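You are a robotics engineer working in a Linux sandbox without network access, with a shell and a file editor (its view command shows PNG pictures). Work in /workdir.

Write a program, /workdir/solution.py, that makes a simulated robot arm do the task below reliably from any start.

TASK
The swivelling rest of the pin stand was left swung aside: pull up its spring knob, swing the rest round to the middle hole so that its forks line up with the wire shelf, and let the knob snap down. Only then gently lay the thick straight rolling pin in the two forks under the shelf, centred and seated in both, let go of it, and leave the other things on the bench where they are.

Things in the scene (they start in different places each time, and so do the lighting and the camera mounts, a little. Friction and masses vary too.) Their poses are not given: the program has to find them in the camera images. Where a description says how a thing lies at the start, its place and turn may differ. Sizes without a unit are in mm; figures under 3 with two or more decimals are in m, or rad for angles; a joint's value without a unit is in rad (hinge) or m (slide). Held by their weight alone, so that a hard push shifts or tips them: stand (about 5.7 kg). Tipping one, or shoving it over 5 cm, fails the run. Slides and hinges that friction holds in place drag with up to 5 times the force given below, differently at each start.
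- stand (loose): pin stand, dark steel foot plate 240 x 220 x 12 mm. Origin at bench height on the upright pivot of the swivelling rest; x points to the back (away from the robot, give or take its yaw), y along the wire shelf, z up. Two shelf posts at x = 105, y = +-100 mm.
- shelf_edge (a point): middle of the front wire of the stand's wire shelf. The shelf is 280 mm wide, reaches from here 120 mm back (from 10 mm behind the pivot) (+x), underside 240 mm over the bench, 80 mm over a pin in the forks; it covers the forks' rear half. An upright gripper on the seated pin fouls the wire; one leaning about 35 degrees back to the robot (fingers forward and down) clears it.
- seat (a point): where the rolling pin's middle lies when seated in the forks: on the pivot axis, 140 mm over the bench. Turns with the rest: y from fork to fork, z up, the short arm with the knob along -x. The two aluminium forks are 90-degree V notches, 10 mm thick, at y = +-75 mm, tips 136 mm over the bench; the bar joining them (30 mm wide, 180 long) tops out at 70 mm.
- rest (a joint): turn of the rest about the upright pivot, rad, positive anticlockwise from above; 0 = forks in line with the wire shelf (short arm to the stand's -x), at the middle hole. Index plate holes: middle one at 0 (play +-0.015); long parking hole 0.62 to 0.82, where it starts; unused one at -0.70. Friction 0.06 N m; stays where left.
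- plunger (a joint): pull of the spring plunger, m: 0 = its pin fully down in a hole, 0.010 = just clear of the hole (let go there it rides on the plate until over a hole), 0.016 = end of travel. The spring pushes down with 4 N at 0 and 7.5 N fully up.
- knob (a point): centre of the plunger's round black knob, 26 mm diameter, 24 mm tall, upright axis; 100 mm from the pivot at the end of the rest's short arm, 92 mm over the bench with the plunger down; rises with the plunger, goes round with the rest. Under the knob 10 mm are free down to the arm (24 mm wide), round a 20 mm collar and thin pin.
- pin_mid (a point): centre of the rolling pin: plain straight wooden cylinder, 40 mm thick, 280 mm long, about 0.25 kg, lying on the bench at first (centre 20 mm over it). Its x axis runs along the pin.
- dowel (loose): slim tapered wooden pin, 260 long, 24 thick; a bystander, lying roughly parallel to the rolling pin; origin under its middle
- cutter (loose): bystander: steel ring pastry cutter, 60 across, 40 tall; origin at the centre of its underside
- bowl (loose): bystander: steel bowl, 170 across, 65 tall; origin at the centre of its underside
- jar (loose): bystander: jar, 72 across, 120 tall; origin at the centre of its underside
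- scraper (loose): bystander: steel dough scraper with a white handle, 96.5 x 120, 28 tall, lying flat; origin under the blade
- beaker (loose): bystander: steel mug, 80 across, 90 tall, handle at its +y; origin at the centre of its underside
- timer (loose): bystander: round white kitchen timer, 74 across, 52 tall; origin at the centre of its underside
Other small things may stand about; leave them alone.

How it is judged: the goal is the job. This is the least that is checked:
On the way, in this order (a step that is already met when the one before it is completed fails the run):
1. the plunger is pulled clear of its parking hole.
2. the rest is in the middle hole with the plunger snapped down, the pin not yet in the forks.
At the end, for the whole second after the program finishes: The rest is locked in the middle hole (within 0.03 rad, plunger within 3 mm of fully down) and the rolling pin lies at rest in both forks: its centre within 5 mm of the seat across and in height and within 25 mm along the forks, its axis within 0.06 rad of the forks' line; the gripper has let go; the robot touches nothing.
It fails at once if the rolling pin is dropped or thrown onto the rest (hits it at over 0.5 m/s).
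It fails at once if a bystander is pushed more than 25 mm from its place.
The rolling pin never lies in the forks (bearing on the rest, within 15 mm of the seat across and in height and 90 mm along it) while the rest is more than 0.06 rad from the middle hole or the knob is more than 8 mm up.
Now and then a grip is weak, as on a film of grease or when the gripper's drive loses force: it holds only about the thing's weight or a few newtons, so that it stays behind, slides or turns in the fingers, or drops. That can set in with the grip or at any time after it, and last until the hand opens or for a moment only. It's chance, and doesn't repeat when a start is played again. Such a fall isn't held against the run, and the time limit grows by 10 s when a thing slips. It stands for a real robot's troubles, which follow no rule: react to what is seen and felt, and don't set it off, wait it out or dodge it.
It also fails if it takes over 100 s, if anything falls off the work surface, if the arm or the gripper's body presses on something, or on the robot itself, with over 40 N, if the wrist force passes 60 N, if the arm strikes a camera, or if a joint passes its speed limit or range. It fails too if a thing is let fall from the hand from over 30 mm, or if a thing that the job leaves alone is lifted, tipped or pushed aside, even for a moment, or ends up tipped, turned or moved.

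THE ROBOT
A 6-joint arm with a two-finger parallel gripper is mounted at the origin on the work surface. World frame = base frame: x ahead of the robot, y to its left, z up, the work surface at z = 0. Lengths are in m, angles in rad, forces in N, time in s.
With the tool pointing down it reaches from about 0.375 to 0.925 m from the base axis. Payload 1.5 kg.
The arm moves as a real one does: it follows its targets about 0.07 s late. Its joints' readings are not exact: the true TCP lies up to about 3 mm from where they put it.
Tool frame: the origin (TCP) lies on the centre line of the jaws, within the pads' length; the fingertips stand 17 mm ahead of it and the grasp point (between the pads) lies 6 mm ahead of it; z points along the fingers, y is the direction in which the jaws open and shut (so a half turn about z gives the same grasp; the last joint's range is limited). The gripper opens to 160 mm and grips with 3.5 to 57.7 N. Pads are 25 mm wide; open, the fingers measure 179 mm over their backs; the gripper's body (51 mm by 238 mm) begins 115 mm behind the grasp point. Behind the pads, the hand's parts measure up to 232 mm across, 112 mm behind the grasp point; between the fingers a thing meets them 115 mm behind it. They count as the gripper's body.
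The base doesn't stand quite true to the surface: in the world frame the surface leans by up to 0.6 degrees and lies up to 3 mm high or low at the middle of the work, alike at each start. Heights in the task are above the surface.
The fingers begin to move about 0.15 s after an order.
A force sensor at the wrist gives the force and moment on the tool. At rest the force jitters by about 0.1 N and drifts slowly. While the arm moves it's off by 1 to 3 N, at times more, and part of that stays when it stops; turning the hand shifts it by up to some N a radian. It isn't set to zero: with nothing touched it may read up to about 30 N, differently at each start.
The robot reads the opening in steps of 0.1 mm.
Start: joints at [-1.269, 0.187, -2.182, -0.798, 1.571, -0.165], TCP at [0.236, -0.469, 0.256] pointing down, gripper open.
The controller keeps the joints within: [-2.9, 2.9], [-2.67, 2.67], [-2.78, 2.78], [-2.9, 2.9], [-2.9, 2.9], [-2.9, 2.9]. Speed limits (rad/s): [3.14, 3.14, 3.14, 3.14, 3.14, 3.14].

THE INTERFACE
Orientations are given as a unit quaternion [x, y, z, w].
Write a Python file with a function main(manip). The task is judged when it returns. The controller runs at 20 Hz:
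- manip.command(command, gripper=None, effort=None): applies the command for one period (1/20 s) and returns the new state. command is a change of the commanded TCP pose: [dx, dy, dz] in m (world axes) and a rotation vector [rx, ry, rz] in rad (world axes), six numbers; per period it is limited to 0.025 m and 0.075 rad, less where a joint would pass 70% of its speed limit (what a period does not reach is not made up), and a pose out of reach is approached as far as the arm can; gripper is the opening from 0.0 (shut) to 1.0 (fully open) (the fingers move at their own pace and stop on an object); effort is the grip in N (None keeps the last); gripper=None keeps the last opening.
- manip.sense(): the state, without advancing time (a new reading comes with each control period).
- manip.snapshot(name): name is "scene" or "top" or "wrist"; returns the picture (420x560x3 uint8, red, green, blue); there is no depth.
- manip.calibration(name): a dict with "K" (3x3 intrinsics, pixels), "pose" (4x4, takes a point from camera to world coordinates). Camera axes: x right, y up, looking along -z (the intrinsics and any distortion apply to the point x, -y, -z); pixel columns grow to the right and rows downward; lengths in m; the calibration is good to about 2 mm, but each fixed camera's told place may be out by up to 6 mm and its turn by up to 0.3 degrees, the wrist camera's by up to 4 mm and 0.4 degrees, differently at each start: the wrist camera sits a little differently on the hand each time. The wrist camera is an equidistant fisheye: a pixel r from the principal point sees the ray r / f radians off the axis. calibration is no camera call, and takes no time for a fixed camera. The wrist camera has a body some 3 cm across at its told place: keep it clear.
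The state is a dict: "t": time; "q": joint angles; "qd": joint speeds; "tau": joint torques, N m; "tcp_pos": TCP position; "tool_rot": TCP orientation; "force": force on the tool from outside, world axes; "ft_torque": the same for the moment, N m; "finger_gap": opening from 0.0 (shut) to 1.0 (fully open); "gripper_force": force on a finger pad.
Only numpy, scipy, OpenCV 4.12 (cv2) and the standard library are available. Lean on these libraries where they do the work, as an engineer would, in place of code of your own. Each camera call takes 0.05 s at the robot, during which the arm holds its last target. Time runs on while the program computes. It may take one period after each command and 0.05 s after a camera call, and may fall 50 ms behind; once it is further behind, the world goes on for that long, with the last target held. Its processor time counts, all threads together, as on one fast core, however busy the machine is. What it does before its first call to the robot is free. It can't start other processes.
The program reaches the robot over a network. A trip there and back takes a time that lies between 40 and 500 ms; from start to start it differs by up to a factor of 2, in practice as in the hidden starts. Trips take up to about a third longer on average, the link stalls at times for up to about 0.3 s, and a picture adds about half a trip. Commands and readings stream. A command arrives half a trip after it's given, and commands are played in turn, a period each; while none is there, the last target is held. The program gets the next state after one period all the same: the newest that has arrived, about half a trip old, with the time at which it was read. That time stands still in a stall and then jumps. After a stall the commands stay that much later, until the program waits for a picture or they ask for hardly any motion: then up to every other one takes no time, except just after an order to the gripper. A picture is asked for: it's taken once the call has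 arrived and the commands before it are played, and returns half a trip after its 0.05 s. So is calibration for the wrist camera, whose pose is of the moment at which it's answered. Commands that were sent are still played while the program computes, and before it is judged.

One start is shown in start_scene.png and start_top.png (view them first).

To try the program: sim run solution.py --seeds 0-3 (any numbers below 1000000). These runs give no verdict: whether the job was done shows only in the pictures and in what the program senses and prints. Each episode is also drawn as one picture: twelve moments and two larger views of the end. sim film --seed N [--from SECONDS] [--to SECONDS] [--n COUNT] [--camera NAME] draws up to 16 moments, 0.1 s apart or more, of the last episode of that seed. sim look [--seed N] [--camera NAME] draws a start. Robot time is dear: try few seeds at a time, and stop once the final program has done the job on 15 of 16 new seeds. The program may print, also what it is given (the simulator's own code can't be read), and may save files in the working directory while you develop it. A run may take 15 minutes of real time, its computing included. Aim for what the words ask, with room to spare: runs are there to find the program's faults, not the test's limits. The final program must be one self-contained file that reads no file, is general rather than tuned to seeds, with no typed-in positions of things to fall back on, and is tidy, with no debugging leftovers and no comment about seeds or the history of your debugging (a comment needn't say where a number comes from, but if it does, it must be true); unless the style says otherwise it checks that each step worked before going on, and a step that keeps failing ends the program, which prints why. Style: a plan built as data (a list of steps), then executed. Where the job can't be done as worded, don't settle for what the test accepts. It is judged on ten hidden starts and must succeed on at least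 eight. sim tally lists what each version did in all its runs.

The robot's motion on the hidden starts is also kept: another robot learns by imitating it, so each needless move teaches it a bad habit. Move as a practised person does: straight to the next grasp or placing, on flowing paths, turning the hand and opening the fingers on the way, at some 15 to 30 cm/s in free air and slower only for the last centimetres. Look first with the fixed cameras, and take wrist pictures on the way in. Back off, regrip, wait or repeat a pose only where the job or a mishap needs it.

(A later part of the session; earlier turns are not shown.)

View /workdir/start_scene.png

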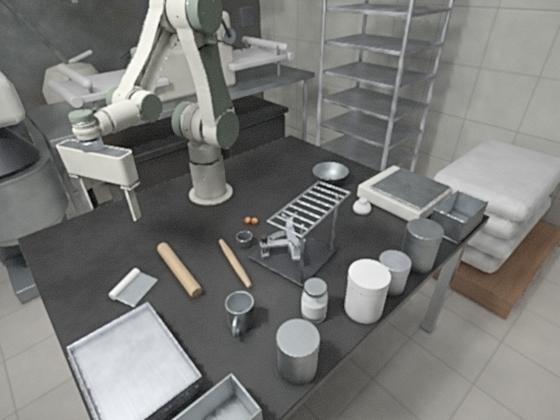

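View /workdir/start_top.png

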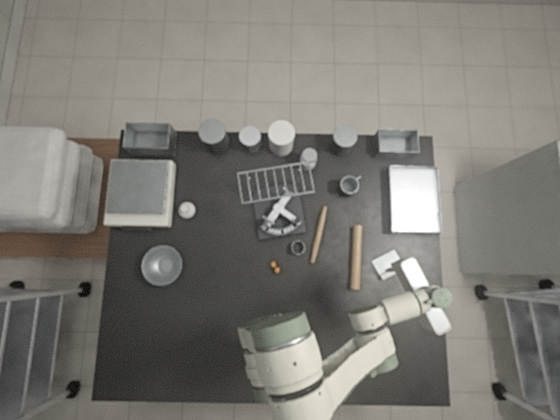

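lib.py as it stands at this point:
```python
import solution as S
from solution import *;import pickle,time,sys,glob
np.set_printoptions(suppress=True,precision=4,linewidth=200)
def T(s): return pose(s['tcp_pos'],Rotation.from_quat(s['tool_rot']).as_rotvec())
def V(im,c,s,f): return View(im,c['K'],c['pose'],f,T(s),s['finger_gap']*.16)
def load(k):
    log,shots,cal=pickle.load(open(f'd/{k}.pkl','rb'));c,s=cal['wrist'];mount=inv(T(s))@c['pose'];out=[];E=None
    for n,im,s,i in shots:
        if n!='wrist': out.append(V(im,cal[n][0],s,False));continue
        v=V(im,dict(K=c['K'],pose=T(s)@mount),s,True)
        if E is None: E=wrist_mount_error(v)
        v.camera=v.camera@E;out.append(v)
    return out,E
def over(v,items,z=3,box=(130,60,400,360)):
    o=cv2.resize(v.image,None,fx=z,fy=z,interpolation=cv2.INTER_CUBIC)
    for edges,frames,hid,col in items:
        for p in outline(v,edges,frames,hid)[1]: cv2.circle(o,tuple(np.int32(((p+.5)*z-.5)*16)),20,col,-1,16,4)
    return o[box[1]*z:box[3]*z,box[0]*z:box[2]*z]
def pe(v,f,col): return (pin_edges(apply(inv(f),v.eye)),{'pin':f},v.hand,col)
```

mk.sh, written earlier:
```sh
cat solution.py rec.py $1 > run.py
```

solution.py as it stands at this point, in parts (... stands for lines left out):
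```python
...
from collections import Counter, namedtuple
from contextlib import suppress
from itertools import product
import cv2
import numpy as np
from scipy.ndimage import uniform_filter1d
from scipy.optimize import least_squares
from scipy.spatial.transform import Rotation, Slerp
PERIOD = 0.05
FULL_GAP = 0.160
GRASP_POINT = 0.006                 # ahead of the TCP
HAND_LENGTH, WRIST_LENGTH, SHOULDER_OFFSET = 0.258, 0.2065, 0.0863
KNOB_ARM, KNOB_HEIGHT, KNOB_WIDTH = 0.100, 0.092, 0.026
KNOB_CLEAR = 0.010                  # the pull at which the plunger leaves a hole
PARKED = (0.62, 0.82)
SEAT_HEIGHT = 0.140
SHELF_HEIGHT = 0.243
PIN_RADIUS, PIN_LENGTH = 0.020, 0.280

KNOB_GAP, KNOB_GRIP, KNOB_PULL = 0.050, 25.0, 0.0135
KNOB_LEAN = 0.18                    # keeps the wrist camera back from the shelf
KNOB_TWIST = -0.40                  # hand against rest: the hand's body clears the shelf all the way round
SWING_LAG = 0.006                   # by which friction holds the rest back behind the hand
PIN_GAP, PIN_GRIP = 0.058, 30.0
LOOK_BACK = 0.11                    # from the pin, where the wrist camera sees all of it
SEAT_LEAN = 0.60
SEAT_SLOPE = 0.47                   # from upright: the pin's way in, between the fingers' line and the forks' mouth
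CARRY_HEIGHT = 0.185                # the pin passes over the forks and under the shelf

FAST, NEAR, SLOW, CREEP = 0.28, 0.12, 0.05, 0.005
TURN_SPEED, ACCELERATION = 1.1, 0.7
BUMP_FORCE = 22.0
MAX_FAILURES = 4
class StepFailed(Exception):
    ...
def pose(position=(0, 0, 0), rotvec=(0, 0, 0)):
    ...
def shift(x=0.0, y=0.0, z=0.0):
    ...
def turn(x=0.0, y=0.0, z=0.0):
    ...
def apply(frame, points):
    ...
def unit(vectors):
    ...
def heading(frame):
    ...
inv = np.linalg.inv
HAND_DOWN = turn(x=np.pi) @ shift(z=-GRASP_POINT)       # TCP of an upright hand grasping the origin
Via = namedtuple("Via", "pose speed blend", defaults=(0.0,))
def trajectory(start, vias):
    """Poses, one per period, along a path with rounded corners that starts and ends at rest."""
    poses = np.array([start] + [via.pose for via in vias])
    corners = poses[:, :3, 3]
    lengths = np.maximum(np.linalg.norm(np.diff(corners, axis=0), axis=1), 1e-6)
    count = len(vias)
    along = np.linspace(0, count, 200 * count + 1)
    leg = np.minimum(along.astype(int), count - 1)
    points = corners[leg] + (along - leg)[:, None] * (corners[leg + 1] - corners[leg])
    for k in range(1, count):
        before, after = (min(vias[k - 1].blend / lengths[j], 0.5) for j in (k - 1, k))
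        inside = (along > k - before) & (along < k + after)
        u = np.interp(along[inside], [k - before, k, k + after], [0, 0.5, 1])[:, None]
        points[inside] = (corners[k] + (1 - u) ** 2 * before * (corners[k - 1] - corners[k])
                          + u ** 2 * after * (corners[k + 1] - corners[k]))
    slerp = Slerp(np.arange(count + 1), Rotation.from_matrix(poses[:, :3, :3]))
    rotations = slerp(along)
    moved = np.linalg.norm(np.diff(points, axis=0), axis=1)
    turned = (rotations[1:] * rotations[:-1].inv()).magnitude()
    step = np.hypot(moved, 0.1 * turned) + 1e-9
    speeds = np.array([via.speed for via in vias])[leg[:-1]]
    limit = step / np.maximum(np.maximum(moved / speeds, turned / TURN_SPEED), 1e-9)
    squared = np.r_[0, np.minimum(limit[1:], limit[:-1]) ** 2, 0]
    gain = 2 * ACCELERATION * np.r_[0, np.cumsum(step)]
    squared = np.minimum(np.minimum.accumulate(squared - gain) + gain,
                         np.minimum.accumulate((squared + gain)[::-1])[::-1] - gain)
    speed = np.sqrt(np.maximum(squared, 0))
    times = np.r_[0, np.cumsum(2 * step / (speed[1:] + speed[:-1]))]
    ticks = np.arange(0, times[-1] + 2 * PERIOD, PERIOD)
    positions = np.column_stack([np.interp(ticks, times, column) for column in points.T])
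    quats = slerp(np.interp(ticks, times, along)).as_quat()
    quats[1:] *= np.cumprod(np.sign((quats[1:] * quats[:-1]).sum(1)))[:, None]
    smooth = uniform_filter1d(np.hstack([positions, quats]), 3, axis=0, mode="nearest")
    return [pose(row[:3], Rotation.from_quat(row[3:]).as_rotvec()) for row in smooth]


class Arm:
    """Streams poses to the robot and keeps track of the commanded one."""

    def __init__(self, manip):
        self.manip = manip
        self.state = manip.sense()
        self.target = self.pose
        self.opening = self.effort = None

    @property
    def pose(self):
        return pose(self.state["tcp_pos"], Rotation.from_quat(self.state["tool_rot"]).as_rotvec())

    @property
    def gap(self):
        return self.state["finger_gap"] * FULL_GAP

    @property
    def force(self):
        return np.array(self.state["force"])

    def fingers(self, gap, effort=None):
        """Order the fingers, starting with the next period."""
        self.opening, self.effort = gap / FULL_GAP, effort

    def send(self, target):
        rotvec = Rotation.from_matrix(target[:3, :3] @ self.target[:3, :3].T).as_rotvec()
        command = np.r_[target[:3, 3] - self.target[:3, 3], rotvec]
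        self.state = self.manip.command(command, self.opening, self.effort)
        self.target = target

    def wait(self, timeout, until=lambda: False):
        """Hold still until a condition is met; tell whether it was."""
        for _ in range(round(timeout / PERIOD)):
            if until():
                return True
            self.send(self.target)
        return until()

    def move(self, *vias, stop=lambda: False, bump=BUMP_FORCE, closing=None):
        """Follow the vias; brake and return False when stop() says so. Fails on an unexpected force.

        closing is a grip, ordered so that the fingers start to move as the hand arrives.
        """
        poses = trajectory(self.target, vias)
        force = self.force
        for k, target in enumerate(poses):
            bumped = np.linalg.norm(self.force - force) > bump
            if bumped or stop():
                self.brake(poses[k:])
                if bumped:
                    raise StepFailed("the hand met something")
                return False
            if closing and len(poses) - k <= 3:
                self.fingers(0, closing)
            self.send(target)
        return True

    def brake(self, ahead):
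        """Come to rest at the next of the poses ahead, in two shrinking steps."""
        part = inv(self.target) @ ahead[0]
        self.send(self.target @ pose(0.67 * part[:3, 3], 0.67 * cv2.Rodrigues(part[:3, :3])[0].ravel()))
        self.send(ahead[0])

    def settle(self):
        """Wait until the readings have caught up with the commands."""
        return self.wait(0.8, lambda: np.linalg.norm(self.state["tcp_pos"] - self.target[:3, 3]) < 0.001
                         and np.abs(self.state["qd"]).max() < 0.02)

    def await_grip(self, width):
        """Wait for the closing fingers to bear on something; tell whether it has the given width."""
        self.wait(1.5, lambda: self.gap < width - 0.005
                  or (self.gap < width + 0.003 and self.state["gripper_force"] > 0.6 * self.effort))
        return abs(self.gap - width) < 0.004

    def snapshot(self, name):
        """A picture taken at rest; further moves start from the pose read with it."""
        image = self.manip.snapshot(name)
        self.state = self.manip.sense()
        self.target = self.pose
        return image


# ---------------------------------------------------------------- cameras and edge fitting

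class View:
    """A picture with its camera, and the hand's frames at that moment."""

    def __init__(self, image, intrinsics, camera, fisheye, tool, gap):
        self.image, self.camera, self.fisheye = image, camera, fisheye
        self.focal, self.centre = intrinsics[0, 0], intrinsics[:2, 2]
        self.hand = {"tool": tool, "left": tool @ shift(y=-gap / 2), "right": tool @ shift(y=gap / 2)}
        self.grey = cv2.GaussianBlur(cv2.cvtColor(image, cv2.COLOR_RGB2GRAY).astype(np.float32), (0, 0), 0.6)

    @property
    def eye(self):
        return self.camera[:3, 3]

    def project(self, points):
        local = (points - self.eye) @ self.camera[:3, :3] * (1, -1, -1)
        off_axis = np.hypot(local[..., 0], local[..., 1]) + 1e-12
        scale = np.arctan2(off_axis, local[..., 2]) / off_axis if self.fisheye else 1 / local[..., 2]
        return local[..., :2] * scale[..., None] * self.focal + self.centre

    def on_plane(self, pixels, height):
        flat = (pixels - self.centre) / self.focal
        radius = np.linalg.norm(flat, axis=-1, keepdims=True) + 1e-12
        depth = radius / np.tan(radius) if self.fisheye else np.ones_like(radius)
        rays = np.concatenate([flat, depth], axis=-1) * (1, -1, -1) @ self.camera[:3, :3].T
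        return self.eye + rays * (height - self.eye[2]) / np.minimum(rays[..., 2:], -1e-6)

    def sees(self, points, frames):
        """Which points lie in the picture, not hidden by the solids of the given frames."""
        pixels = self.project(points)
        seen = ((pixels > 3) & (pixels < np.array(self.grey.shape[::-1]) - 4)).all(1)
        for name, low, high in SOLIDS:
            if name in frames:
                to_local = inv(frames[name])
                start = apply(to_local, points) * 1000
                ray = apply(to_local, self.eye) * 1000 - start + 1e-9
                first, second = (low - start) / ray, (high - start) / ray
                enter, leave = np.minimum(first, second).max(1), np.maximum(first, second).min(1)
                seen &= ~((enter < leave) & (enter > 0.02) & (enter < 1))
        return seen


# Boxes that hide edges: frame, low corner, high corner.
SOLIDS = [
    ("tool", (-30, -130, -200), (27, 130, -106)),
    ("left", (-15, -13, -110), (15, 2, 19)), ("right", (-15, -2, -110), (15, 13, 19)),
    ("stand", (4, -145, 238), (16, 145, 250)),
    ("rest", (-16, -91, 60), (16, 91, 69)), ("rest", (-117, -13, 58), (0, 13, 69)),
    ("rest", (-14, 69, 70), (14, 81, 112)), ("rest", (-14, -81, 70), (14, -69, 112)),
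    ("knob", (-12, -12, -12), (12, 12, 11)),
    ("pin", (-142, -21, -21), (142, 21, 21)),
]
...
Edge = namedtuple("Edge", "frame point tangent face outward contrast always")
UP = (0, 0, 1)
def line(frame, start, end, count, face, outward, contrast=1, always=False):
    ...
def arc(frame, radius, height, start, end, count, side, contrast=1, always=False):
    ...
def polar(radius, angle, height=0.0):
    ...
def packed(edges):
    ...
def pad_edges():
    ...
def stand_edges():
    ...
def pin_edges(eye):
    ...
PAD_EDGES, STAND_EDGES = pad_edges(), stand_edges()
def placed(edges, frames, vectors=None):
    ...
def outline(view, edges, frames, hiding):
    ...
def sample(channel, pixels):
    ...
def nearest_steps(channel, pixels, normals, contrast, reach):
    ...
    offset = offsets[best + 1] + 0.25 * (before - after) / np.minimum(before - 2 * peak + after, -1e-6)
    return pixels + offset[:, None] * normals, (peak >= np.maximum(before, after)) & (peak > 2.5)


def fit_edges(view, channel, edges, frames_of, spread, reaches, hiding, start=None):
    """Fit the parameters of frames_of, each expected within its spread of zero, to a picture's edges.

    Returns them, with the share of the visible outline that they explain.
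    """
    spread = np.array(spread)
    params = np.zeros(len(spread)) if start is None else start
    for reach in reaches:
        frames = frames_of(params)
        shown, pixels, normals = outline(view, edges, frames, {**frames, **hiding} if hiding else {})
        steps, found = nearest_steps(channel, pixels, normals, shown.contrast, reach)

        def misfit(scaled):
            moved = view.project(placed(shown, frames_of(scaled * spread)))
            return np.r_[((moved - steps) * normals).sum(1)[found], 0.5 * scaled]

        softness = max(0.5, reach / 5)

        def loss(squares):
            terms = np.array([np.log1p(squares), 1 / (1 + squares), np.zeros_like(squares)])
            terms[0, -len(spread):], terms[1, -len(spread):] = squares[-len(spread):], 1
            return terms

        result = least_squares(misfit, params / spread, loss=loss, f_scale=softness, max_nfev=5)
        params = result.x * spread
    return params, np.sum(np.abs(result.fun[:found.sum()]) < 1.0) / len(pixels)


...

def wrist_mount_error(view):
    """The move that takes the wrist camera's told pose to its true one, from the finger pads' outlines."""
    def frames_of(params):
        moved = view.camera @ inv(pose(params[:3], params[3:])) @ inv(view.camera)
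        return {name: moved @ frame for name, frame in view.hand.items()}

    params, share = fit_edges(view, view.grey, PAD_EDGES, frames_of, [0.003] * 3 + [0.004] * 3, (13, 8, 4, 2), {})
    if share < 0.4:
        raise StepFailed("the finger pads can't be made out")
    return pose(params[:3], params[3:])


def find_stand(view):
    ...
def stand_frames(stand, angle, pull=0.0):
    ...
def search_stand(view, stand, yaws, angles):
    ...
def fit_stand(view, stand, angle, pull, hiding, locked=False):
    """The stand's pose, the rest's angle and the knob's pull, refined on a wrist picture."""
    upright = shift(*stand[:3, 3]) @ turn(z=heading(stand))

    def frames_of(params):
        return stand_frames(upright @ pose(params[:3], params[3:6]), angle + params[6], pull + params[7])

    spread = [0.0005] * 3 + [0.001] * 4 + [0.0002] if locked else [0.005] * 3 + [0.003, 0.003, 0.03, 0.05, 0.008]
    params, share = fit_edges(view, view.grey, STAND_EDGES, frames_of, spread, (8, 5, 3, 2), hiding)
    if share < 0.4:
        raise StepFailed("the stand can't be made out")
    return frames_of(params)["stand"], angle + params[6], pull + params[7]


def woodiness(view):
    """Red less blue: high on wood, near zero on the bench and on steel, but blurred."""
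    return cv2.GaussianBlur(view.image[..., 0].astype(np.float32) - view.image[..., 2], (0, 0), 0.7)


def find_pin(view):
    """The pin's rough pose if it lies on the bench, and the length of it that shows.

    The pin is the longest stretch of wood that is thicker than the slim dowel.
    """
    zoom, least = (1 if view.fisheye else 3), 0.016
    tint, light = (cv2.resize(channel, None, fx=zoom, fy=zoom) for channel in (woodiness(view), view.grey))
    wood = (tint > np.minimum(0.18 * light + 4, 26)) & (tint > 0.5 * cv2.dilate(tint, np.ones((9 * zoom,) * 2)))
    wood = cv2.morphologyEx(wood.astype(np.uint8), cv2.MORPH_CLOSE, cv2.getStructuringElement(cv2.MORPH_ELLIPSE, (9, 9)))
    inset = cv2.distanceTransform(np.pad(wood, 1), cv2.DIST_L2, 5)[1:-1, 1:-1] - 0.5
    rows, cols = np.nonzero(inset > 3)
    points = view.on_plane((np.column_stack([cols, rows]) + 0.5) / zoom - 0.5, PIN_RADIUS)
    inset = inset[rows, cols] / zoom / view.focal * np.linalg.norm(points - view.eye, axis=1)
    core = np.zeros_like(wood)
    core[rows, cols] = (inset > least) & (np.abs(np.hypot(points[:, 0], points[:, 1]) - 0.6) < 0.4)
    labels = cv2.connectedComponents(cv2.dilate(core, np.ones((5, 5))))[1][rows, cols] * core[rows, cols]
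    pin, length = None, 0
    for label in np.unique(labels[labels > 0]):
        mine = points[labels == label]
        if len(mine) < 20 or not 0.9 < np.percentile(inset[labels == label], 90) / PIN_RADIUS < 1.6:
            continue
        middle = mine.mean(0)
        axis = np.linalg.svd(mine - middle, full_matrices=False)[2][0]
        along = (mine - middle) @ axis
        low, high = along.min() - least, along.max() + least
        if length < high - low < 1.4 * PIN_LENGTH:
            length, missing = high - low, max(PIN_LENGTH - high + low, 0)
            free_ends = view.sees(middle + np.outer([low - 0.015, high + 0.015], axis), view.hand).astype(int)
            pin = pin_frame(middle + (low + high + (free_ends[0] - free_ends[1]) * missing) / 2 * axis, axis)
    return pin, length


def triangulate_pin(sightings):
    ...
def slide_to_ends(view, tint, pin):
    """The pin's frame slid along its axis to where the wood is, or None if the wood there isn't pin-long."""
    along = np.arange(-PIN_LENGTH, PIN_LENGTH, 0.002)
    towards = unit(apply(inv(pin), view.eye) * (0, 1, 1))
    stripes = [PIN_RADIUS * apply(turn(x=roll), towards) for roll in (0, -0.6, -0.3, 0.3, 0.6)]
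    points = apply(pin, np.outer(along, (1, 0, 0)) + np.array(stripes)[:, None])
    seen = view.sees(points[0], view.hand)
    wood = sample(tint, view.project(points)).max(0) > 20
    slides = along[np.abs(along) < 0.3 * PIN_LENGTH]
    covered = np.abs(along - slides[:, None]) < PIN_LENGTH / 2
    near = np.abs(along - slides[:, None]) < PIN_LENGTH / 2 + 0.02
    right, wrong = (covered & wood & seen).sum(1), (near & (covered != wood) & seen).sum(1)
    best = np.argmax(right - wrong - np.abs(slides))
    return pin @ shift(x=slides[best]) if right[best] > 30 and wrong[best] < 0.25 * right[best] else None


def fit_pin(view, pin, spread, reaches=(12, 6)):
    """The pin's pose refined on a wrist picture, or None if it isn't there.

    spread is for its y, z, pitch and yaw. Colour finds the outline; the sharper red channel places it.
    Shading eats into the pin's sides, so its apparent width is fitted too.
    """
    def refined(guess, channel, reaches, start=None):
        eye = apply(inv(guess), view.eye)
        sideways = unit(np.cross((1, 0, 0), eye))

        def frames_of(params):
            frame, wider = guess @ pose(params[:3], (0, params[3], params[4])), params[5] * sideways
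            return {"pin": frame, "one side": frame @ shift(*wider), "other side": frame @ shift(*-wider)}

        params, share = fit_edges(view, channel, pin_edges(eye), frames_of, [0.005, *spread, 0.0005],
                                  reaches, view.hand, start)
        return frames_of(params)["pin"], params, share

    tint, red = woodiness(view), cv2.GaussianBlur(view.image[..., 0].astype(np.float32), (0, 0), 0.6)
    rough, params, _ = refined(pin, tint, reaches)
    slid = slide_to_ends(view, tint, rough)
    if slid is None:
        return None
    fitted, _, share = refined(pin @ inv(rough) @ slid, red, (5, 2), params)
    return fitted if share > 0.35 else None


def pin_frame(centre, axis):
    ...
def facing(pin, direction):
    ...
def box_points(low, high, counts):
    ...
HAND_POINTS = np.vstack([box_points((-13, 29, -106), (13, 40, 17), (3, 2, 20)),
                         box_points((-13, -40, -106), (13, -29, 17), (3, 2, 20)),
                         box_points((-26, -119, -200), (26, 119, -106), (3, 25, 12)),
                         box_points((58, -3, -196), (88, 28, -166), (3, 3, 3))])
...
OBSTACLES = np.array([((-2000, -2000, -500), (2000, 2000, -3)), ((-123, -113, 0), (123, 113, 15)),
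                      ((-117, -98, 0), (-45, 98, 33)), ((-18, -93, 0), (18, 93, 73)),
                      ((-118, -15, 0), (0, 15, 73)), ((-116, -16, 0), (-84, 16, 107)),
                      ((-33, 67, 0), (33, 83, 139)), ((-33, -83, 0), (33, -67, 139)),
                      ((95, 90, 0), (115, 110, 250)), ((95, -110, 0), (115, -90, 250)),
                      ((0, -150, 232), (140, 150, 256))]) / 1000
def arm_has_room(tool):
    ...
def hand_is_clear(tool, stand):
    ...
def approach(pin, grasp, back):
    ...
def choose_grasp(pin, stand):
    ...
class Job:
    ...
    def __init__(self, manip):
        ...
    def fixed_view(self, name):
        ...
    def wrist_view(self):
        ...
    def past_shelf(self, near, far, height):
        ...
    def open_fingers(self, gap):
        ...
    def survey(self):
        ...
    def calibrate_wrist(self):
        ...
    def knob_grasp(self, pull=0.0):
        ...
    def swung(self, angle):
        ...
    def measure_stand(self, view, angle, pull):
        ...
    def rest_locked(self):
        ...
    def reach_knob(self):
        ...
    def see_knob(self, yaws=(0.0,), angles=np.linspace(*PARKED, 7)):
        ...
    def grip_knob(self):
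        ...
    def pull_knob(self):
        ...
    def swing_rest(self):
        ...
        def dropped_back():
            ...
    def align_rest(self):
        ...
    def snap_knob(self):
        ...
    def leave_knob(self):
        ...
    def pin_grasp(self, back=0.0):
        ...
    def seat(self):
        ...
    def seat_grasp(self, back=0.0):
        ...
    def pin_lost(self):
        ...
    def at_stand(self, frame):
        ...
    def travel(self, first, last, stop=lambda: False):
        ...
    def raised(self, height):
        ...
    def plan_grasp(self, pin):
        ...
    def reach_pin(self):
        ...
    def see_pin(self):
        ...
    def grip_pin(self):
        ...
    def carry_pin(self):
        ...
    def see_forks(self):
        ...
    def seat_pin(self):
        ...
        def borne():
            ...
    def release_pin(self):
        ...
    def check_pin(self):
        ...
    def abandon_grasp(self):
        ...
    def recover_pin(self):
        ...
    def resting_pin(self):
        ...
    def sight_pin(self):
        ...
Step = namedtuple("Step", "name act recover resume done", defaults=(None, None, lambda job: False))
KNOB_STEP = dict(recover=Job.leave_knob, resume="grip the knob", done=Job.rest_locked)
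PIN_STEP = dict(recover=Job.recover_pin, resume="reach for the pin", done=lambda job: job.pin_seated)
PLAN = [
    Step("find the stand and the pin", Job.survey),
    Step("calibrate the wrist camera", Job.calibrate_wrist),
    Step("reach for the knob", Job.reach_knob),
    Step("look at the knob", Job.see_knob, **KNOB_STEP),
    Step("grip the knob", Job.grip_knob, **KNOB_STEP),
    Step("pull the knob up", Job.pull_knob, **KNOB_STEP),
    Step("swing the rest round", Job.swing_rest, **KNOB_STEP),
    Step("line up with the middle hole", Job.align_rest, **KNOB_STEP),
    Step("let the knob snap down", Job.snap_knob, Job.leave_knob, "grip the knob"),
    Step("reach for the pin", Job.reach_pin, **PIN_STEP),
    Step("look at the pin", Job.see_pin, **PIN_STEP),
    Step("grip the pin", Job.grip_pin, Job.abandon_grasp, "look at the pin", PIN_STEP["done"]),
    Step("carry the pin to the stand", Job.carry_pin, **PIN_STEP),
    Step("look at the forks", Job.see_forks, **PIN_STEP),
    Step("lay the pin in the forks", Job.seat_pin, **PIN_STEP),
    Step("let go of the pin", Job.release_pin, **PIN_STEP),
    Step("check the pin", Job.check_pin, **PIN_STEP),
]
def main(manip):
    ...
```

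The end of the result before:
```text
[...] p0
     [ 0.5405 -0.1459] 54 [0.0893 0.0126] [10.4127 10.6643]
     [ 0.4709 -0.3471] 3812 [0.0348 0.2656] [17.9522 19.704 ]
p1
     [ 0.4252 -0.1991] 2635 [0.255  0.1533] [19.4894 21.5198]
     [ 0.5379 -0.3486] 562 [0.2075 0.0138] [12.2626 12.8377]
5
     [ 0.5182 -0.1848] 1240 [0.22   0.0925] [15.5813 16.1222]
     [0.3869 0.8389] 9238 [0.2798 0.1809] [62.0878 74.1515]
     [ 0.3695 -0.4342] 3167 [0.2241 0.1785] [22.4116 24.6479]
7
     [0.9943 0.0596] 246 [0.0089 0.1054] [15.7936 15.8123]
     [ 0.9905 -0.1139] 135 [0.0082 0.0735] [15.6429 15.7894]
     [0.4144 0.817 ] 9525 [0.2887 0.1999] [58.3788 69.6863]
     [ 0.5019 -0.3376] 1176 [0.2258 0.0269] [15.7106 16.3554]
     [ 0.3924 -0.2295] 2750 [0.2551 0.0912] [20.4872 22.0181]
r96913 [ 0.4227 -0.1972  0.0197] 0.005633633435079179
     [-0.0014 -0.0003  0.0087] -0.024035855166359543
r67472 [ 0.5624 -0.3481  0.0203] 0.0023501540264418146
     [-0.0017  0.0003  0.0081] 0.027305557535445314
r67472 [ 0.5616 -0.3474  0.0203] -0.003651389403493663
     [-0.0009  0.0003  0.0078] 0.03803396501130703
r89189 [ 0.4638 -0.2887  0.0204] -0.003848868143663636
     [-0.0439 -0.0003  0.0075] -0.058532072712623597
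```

```bash
cd /workdir; python3 - <<'E'
from lib import *
o=[]
for k,i in(('r89189',6),('r96913',7),('r67472',7)):
    v=load(k)[0][i];t=woodiness(v);print(find_pin(v));o.append(np.vstack([v.image[:,150:400,::-1],cv2.applyColorMap(np.uint8(np.clip(t[:,150:400]*3.2,0,255)),cv2.COLORMAP_JET)]))
cv2.imwrite('a.png',cv2.resize(np.hstack(o),None,fx=1.8,fy=1.8))
E
```

View /workdir/a.png

```text
(array([[ 0.0487,  0.9988,  0.    ,  0.467 ],
       [-0.9988,  0.0487,  0.    , -0.3394],
       [ 0.    ,  0.    ,  1.    ,  0.02  ],
       [ 0.    ,  0.    ,  0.    ,  1.    ]]), np.float64(0.294607248605962))
(None, 0)
(None, 0)
```

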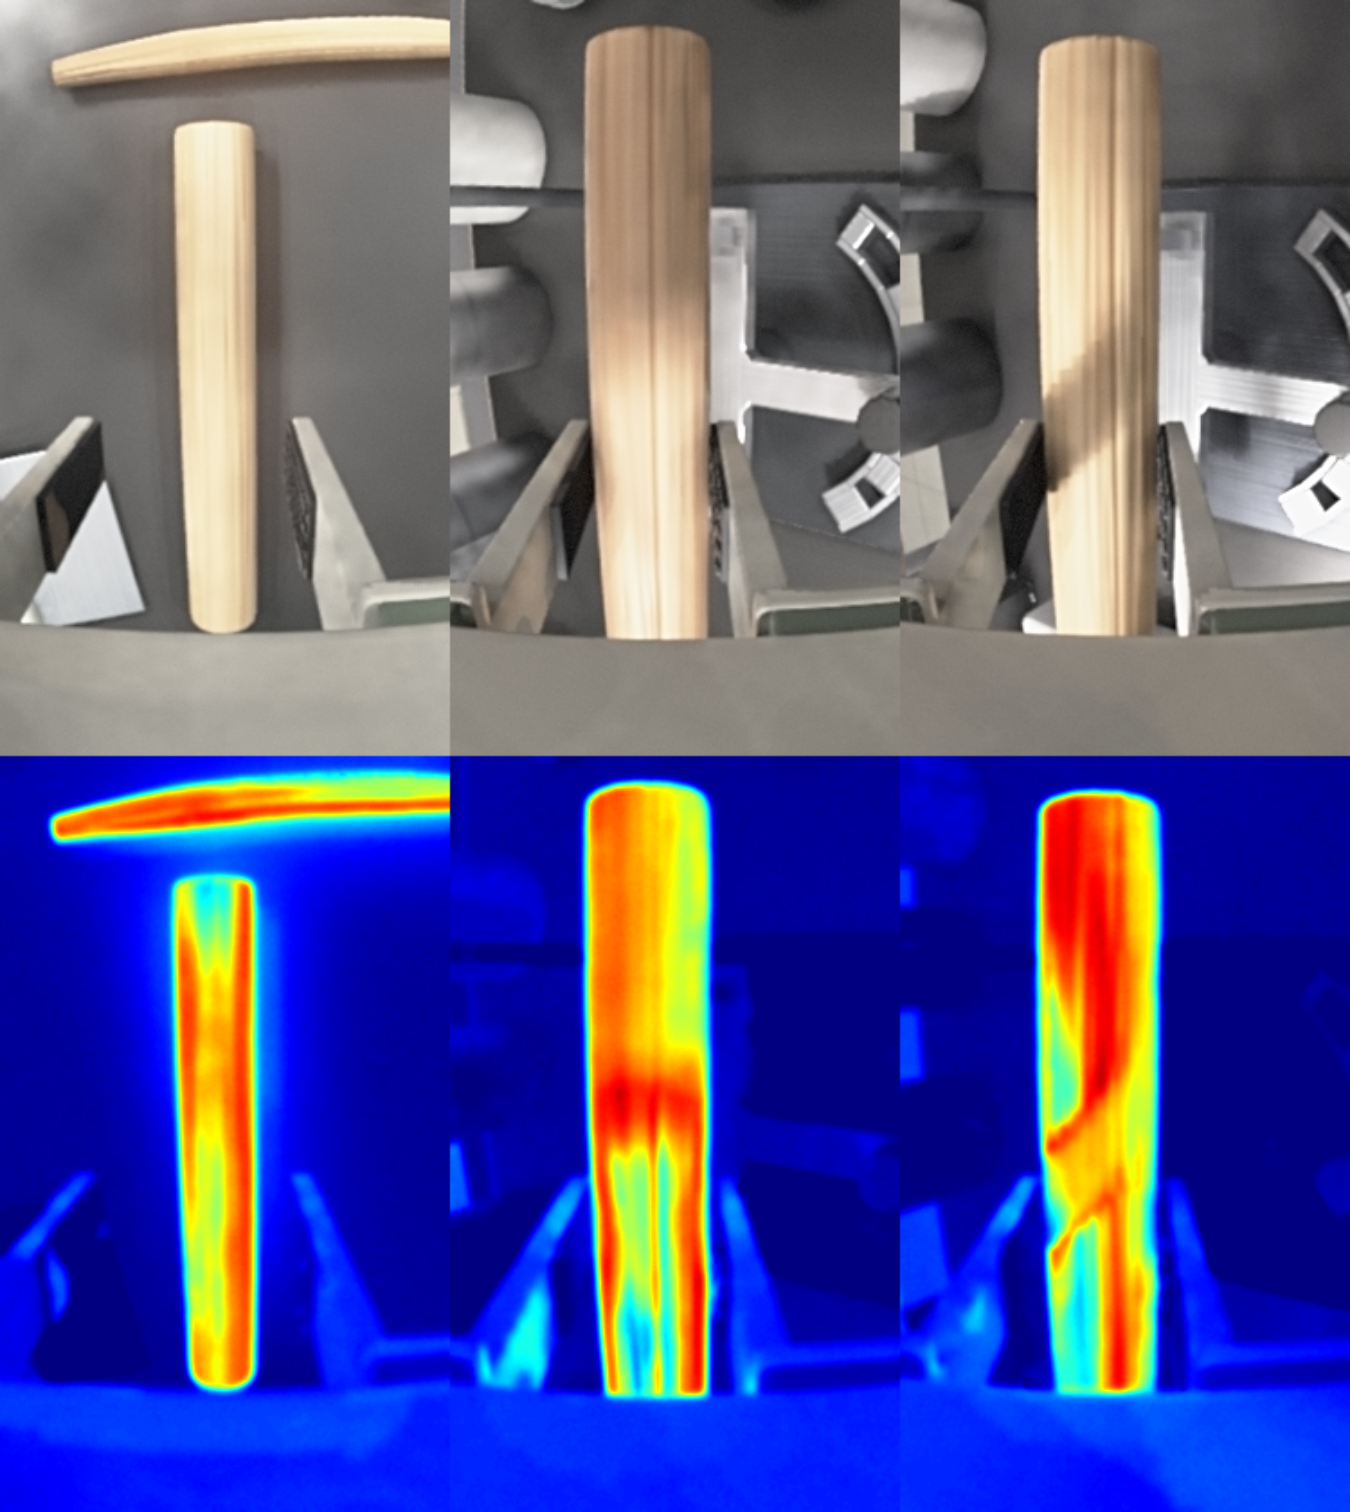

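```bash
cd /workdir; cat > ed.py <<'E'
s=open('solution.py').read()
def rep(a,b):
    global s
    assert s.count(a)==1,(s.count(a),a);s=s.replace(a,b)
def between(a,b,new):
    global s
    i=s.index(a);j=s.index(b,i);s=s[:i]+new+s[j:]
def save(): open('solution.py','w').write(s)
E
python3 - <<'E'
from ed import *
between('def woodiness(view):','def find_pin','''def woodiness(view):
    """Red less blue, raised where glare washes it out: high on wood and low on bench and steel, but blurred."""
    red, _, blue = cv2.split(cv2.GaussianBlur(view.image.astype(np.float32), (0, 0), 0.7))
    return np.minimum((red - blue) * (1 + np.maximum(red - 225, 0) / 35), np.maximum(red - blue, 50))


''')
rep("else 3), 0.016","else 3), 0.015")
rep("not 0.9 < np.percentile(inset[labels == label], 90) / PIN_RADIUS < 1.6","not 0.86 < np.percentile(inset[labels == label], 90) / PIN_RADIUS < 1.5")
rep('''("tool", (-30, -130, -200), (27, 130, -106)),
''','''("tool", (-30, -130, -200), (27, 130, -120)),
    ("left", (-26, -45, -125), (26, 0, -105)), ("right", (-26, 0, -125), (26, 45, -105)),
''')
between("    wood = sample(tint, view.project(points))","def fit_pin",'''    profile = sample(tint, view.project(points)).max(0)
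    wood = profile > max(15, 0.5 * np.median(profile[np.abs(along) < 0.3 * PIN_LENGTH]))
    slides = along[np.abs(along) < 0.3 * PIN_LENGTH]
    covered = np.abs(along - slides[:, None]) < PIN_LENGTH / 2
    near = np.abs(along - slides[:, None]) < PIN_LENGTH / 2 + 0.012
    wrong = (near & (covered != wood) & seen).sum(1)
    best = np.argmin(wrong + np.abs(slides))
    return pin @ shift(x=slides[best]) if wrong[best] < 0.2 * (covered[best] & seen).sum() else None


''')
rep("LOOK_BACK = 0.11 ","LOOK_BACK = 0.135")
rep("    Returns them, with the share of the visible outline that they explain.","    Returns them, with the frame of each visible edge point and whether the picture bears it out.")
rep("    return params, np.sum(np.abs(result.fun[:found.sum()]) < 1.0) / len(pixels)","    matched = found.copy()\n    matched[found] = np.abs(result.fun[:found.sum()]) < 1.0\n    return params, shown.frame, matched")
rep('''params, share = fit_edges(view, view.grey, PAD_EDGES, frames_of, [0.003] * 3 + [0.004] * 3, (13, 8, 4, 2), {})
    if share < 0.4:''','''params, _, matched = fit_edges(view, view.grey, PAD_EDGES, frames_of, [0.003] * 3 + [0.004] * 3, (13, 8, 4, 2), {})
    if matched.mean() < 0.4:''')
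rep('''params, share = fit_edges(view, view.grey, STAND_EDGES, frames_of, spread, (8, 5, 3, 2), hiding)
    if share < 0.4:''','''params, _, matched = fit_edges(view, view.grey, STAND_EDGES, frames_of, spread, (8, 5, 3, 2), hiding)
    if matched.mean() < 0.4:''')
rep('''        params, share = fit_edges(view, channel, pin_edges(eye), frames_of, [0.005, *spread, 0.0005],
                                  reaches, view.hand, start)
        return frames_of(params)["pin"], params, share
''','''        params, part, matched = fit_edges(view, channel, pin_edges(eye), frames_of, [0.005, *spread, 0.0005],
                                          reaches, view.hand, start)
        ends = matched[part == "pin"]
        return frames_of(params)["pin"], params, matched.mean() > 0.35 and ends.sum() >= 0.35 * len(ends)
''')
rep("fitted, _, share =","fitted, _, plausible =");rep("fitted if share > 0.35 else","fitted if plausible else")
save()
E
cat > off2.py <<'E'
from lib import *
for k,ii in(('r96913',(6,7)),('r67472',(6,7,10,11)),('r89189',(6,7))):
    vs,E=load(k);print(find_pin(vs[0])[1])
    for i,j in zip(ii[::2],ii[1::2]):
        f=fit_pin(vs[i],find_pin(vs[i])[0],[.005,.004,.02,.03]);print(k,f[:3,3],f[2,0])
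        v=vs[j];f=fit_pin(v,v.hand['tool']@inv(HAND_DOWN),[0.001, 0.005, 0.08, 0.005]);f=inv(v.hand['tool'])@f;print('    ',f[:3,3],f[2,0])
E
python3 off2.py; cp d/r89189.pkl d/old1.pkl; sh mk.sh one.py; sim run run.py --seeds 3-6
```

```text
0.28806826216213993
r96913 [ 0.4233 -0.1973  0.0168] 0.0014769735237836403
     [-0.0013 -0.0003  0.0084] -0.01937379515499529
0.2928542458619206
r67472 [ 0.5631 -0.3487  0.0161] 0.00019006028464448244
     [-0.0018  0.0002  0.0087] 0.016597114210117454
r67472 [ 0.5622 -0.3478  0.0176] -0.00627174527236395
     [-0.001   0.0003  0.0077] 0.03544731261459471
0.29041060809809655
r89189 [ 0.4665 -0.3371  0.0199] -0.009824676338837119
     [-0.0471 -0.0004  0.0072] -0.045269466502332004
seed 3: ran (19.78 s, 0.15 s of it while the program computed)
  peaks (forces smoothed over 0.04 s; joint_speed as a share of its limit): {'wrist_N': 12.86, 'joint_speed': 0.53}
  printed:
       0.00 survey          [ 535.8 -122.8   20. ] [-0.98  0.19  0.  ] g  roll 0.00
       3.57 see_knob        [531.21 175.84  -1.02] yaw 0.1764 ang 0.6458 pull 11.3
       5.38 pull_knob       [529.97 176.84  -4.  ] yaw 0.1813 ang 0.6454 pull 23.5 F [ 5.66  1.89 -7.89]
       7.43 align_rest      [531.2  177.28  -3.57] yaw 0.1755 ang -0.0018 pull 16.0 F [ 9.66  0.52 -7.81]
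       7.84 snap_knob       [530.72 177.71  -3.58] yaw 0.1823 ang -0.0043 pull 1.5 F [ 1.04  0.12 -0.03]
      10.27 see_pin         [ 536.17 -117.32   17.87] [ 0.98 -0.17 -0.  ] g 0.0 roll 0.00
       measured [-1.03 -2.5   9.27] -0.011317359694432056
      14.56 see_forks       [532.91 174.32  -2.73] yaw 0.1813 ang -0.0043 pull 1.5 inhand [ 0. -0.  6.] tilt -0.000
      15.01 seat_pin        dz 0.1
      18.01 check_pin       [  4.4    0.12 136.31] [-0.02 -1.    0.02]
    Done: the rest is locked and the pin lies in its forks.
    rec r58912
seed 4: ran (23.66 s, 0.22 s of it while the program computed)
  peaks (forces smoothed over 0.04 s; joint_speed as a share of its limit): {'wrist_N': 19.43, 'joint_speed': 0.37}
  printed:
       0.00 survey          [ 600.21 -134.85   20.  ] [-0.63  0.77  0.  ] g  roll 0.00
       4.44 see_knob        [633.66 239.75  -4.16] yaw -0.0524 ang 0.7417 pull -4.2
       6.69 pull_knob       [633.29 239.7   -4.44] yaw -0.0547 ang 0.7366 pull 10.3 F [ 2.35 -0.21 -7.86]
       9.16 align_rest      [634.07 240.31  -3.35] yaw -0.0550 ang -0.0017 pull 10.4 F [ 5.11 -0.66 -7.56]
       9.75 snap_knob       [633.53 240.12  -4.08] yaw -0.0524 ang -0.0013 pull -2.2 F [-1.97 -0.2   0.06]
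      12.64 see_pin         [ 606.96 -133.29   14.88] [ 0.64 -0.77 -0.01] g 0.0 roll 0.00
       measured [-1.05 -0.29  6.58] -0.005828635506102143
      17.36 see_forks       [635.43 238.75  -4.88] yaw -0.0525 ang -0.0013 pull -2.2 inhand [ 0. -0.  6.] tilt -0.000
      17.98 seat_pin        dz -0.5
      21.64 check_pin       [  0.52   1.03 138.91] [-0. -1.  0.]
    Done: the rest is locked and the pin lies in its forks.
    rec r57814
seed 5: ran (20.33 s, 0.3 s of it while the program computed)
  peaks (forces smoothed over 0.04 s; joint_speed as a share of its limit): {'wrist_N': 11.81, 'joint_speed': 0.45}
  printed:
       0.00 survey          [ 466.22 -128.72   20.  ] [-0.73  0.68  0.  ] g  roll 0.00
       3.67 see_knob        [657.6   96.47  -4.4 ] yaw 0.0399 ang 0.6256 pull -1.6
       5.55 pull_knob       [657.49  96.66  -4.83] yaw 0.0389 ang 0.6288 pull 12.4 F [ 2.85  1.   -7.62]
       7.62 align_rest      [658.37  96.5   -3.63] yaw 0.0390 ang -0.0019 pull 12.5 F [ 6.29  1.9  -7.56]
       8.04 snap_knob       [657.98  96.45  -4.09] yaw 0.0399 ang -0.0017 pull -0.8 F [0.67 2.16 0.03]
      10.30 see_pin         [ 467.93 -128.6    16.25] [ 0.74 -0.67 -0.  ] g 0.0 roll 0.00
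       measured [-2.33 -0.71  7.96] -0.02875541787323565
      14.42 see_forks       [659.36  95.87  -4.44] yaw 0.0395 ang -0.0017 pull -0.8 inhand [ 0. -0.  6.] tilt -0.000
      14.85 seat_pin        dz -0.5
      18.45 check_pin       [ -0.73   1.36 139.21] [ 0.   -1.   -0.01]
    Done: the rest is locked and the pin lies in its forks.
    rec r29875
seed 6: ran (25.25 s, 0.17 s of it while the program computed)
  peaks (forces smoothed over 0.04 s; joint_speed as a share of its limit): {'wrist_N': 9.62, 'joint_speed': 0.39}
  printed:
       0.00 survey          [ 404.36 -433.35   20.  ] [-0.78 -0.63  0.  ] g  roll 0.00
       4.19 see_knob        [594.73 127.34  -2.12] yaw 0.0730 ang 0.8185 pull -7.7
       6.42 pull_knob       [594.28 126.87  -2.87] yaw 0.0729 ang 0.8166 pull 7.6 F [ 3.75  0.53 -7.66]
       9.12 align_rest      [595.32 128.38  -3.08] yaw 0.0741 ang 0.0028 pull 11.4 F [ 7.04  1.1  -7.54]
       9.73 snap_knob       [594.94 128.29  -3.84] yaw 0.0756 ang 0.0029 pull -2.9 F [1.68 1.44 0.16]
      13.30 see_pin         [ 387.42 -447.48   18.24] [ 0.77  0.63 -0.  ] g 0.0 roll 0.00
       measured [ 0.61 -0.27  6.74] 0.0054628732198904835
      18.88 see_forks       [594.7  126.5   -3.33] yaw 0.0755 ang 0.0029 pull -2.9 inhand [ 0. -0.  6.] tilt -0.000
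      19.52 seat_pin        dz 0.6
      23.12 check_pin       [  0.58   0.54 138.32] [-0.  1. -0.]
    Done: the rest is locked and the pin lies in its forks.
    rec r45557
seed 3 drawn, picture: /workdir/pics/film_13_3.png
seed 4 drawn, picture: /workdir/pics/film_13_4.png
seed 5 drawn, picture: /workdir/pics/film_13_5.png
seed 6 drawn, picture: /workdir/pics/film_13_6.png
4 run
```

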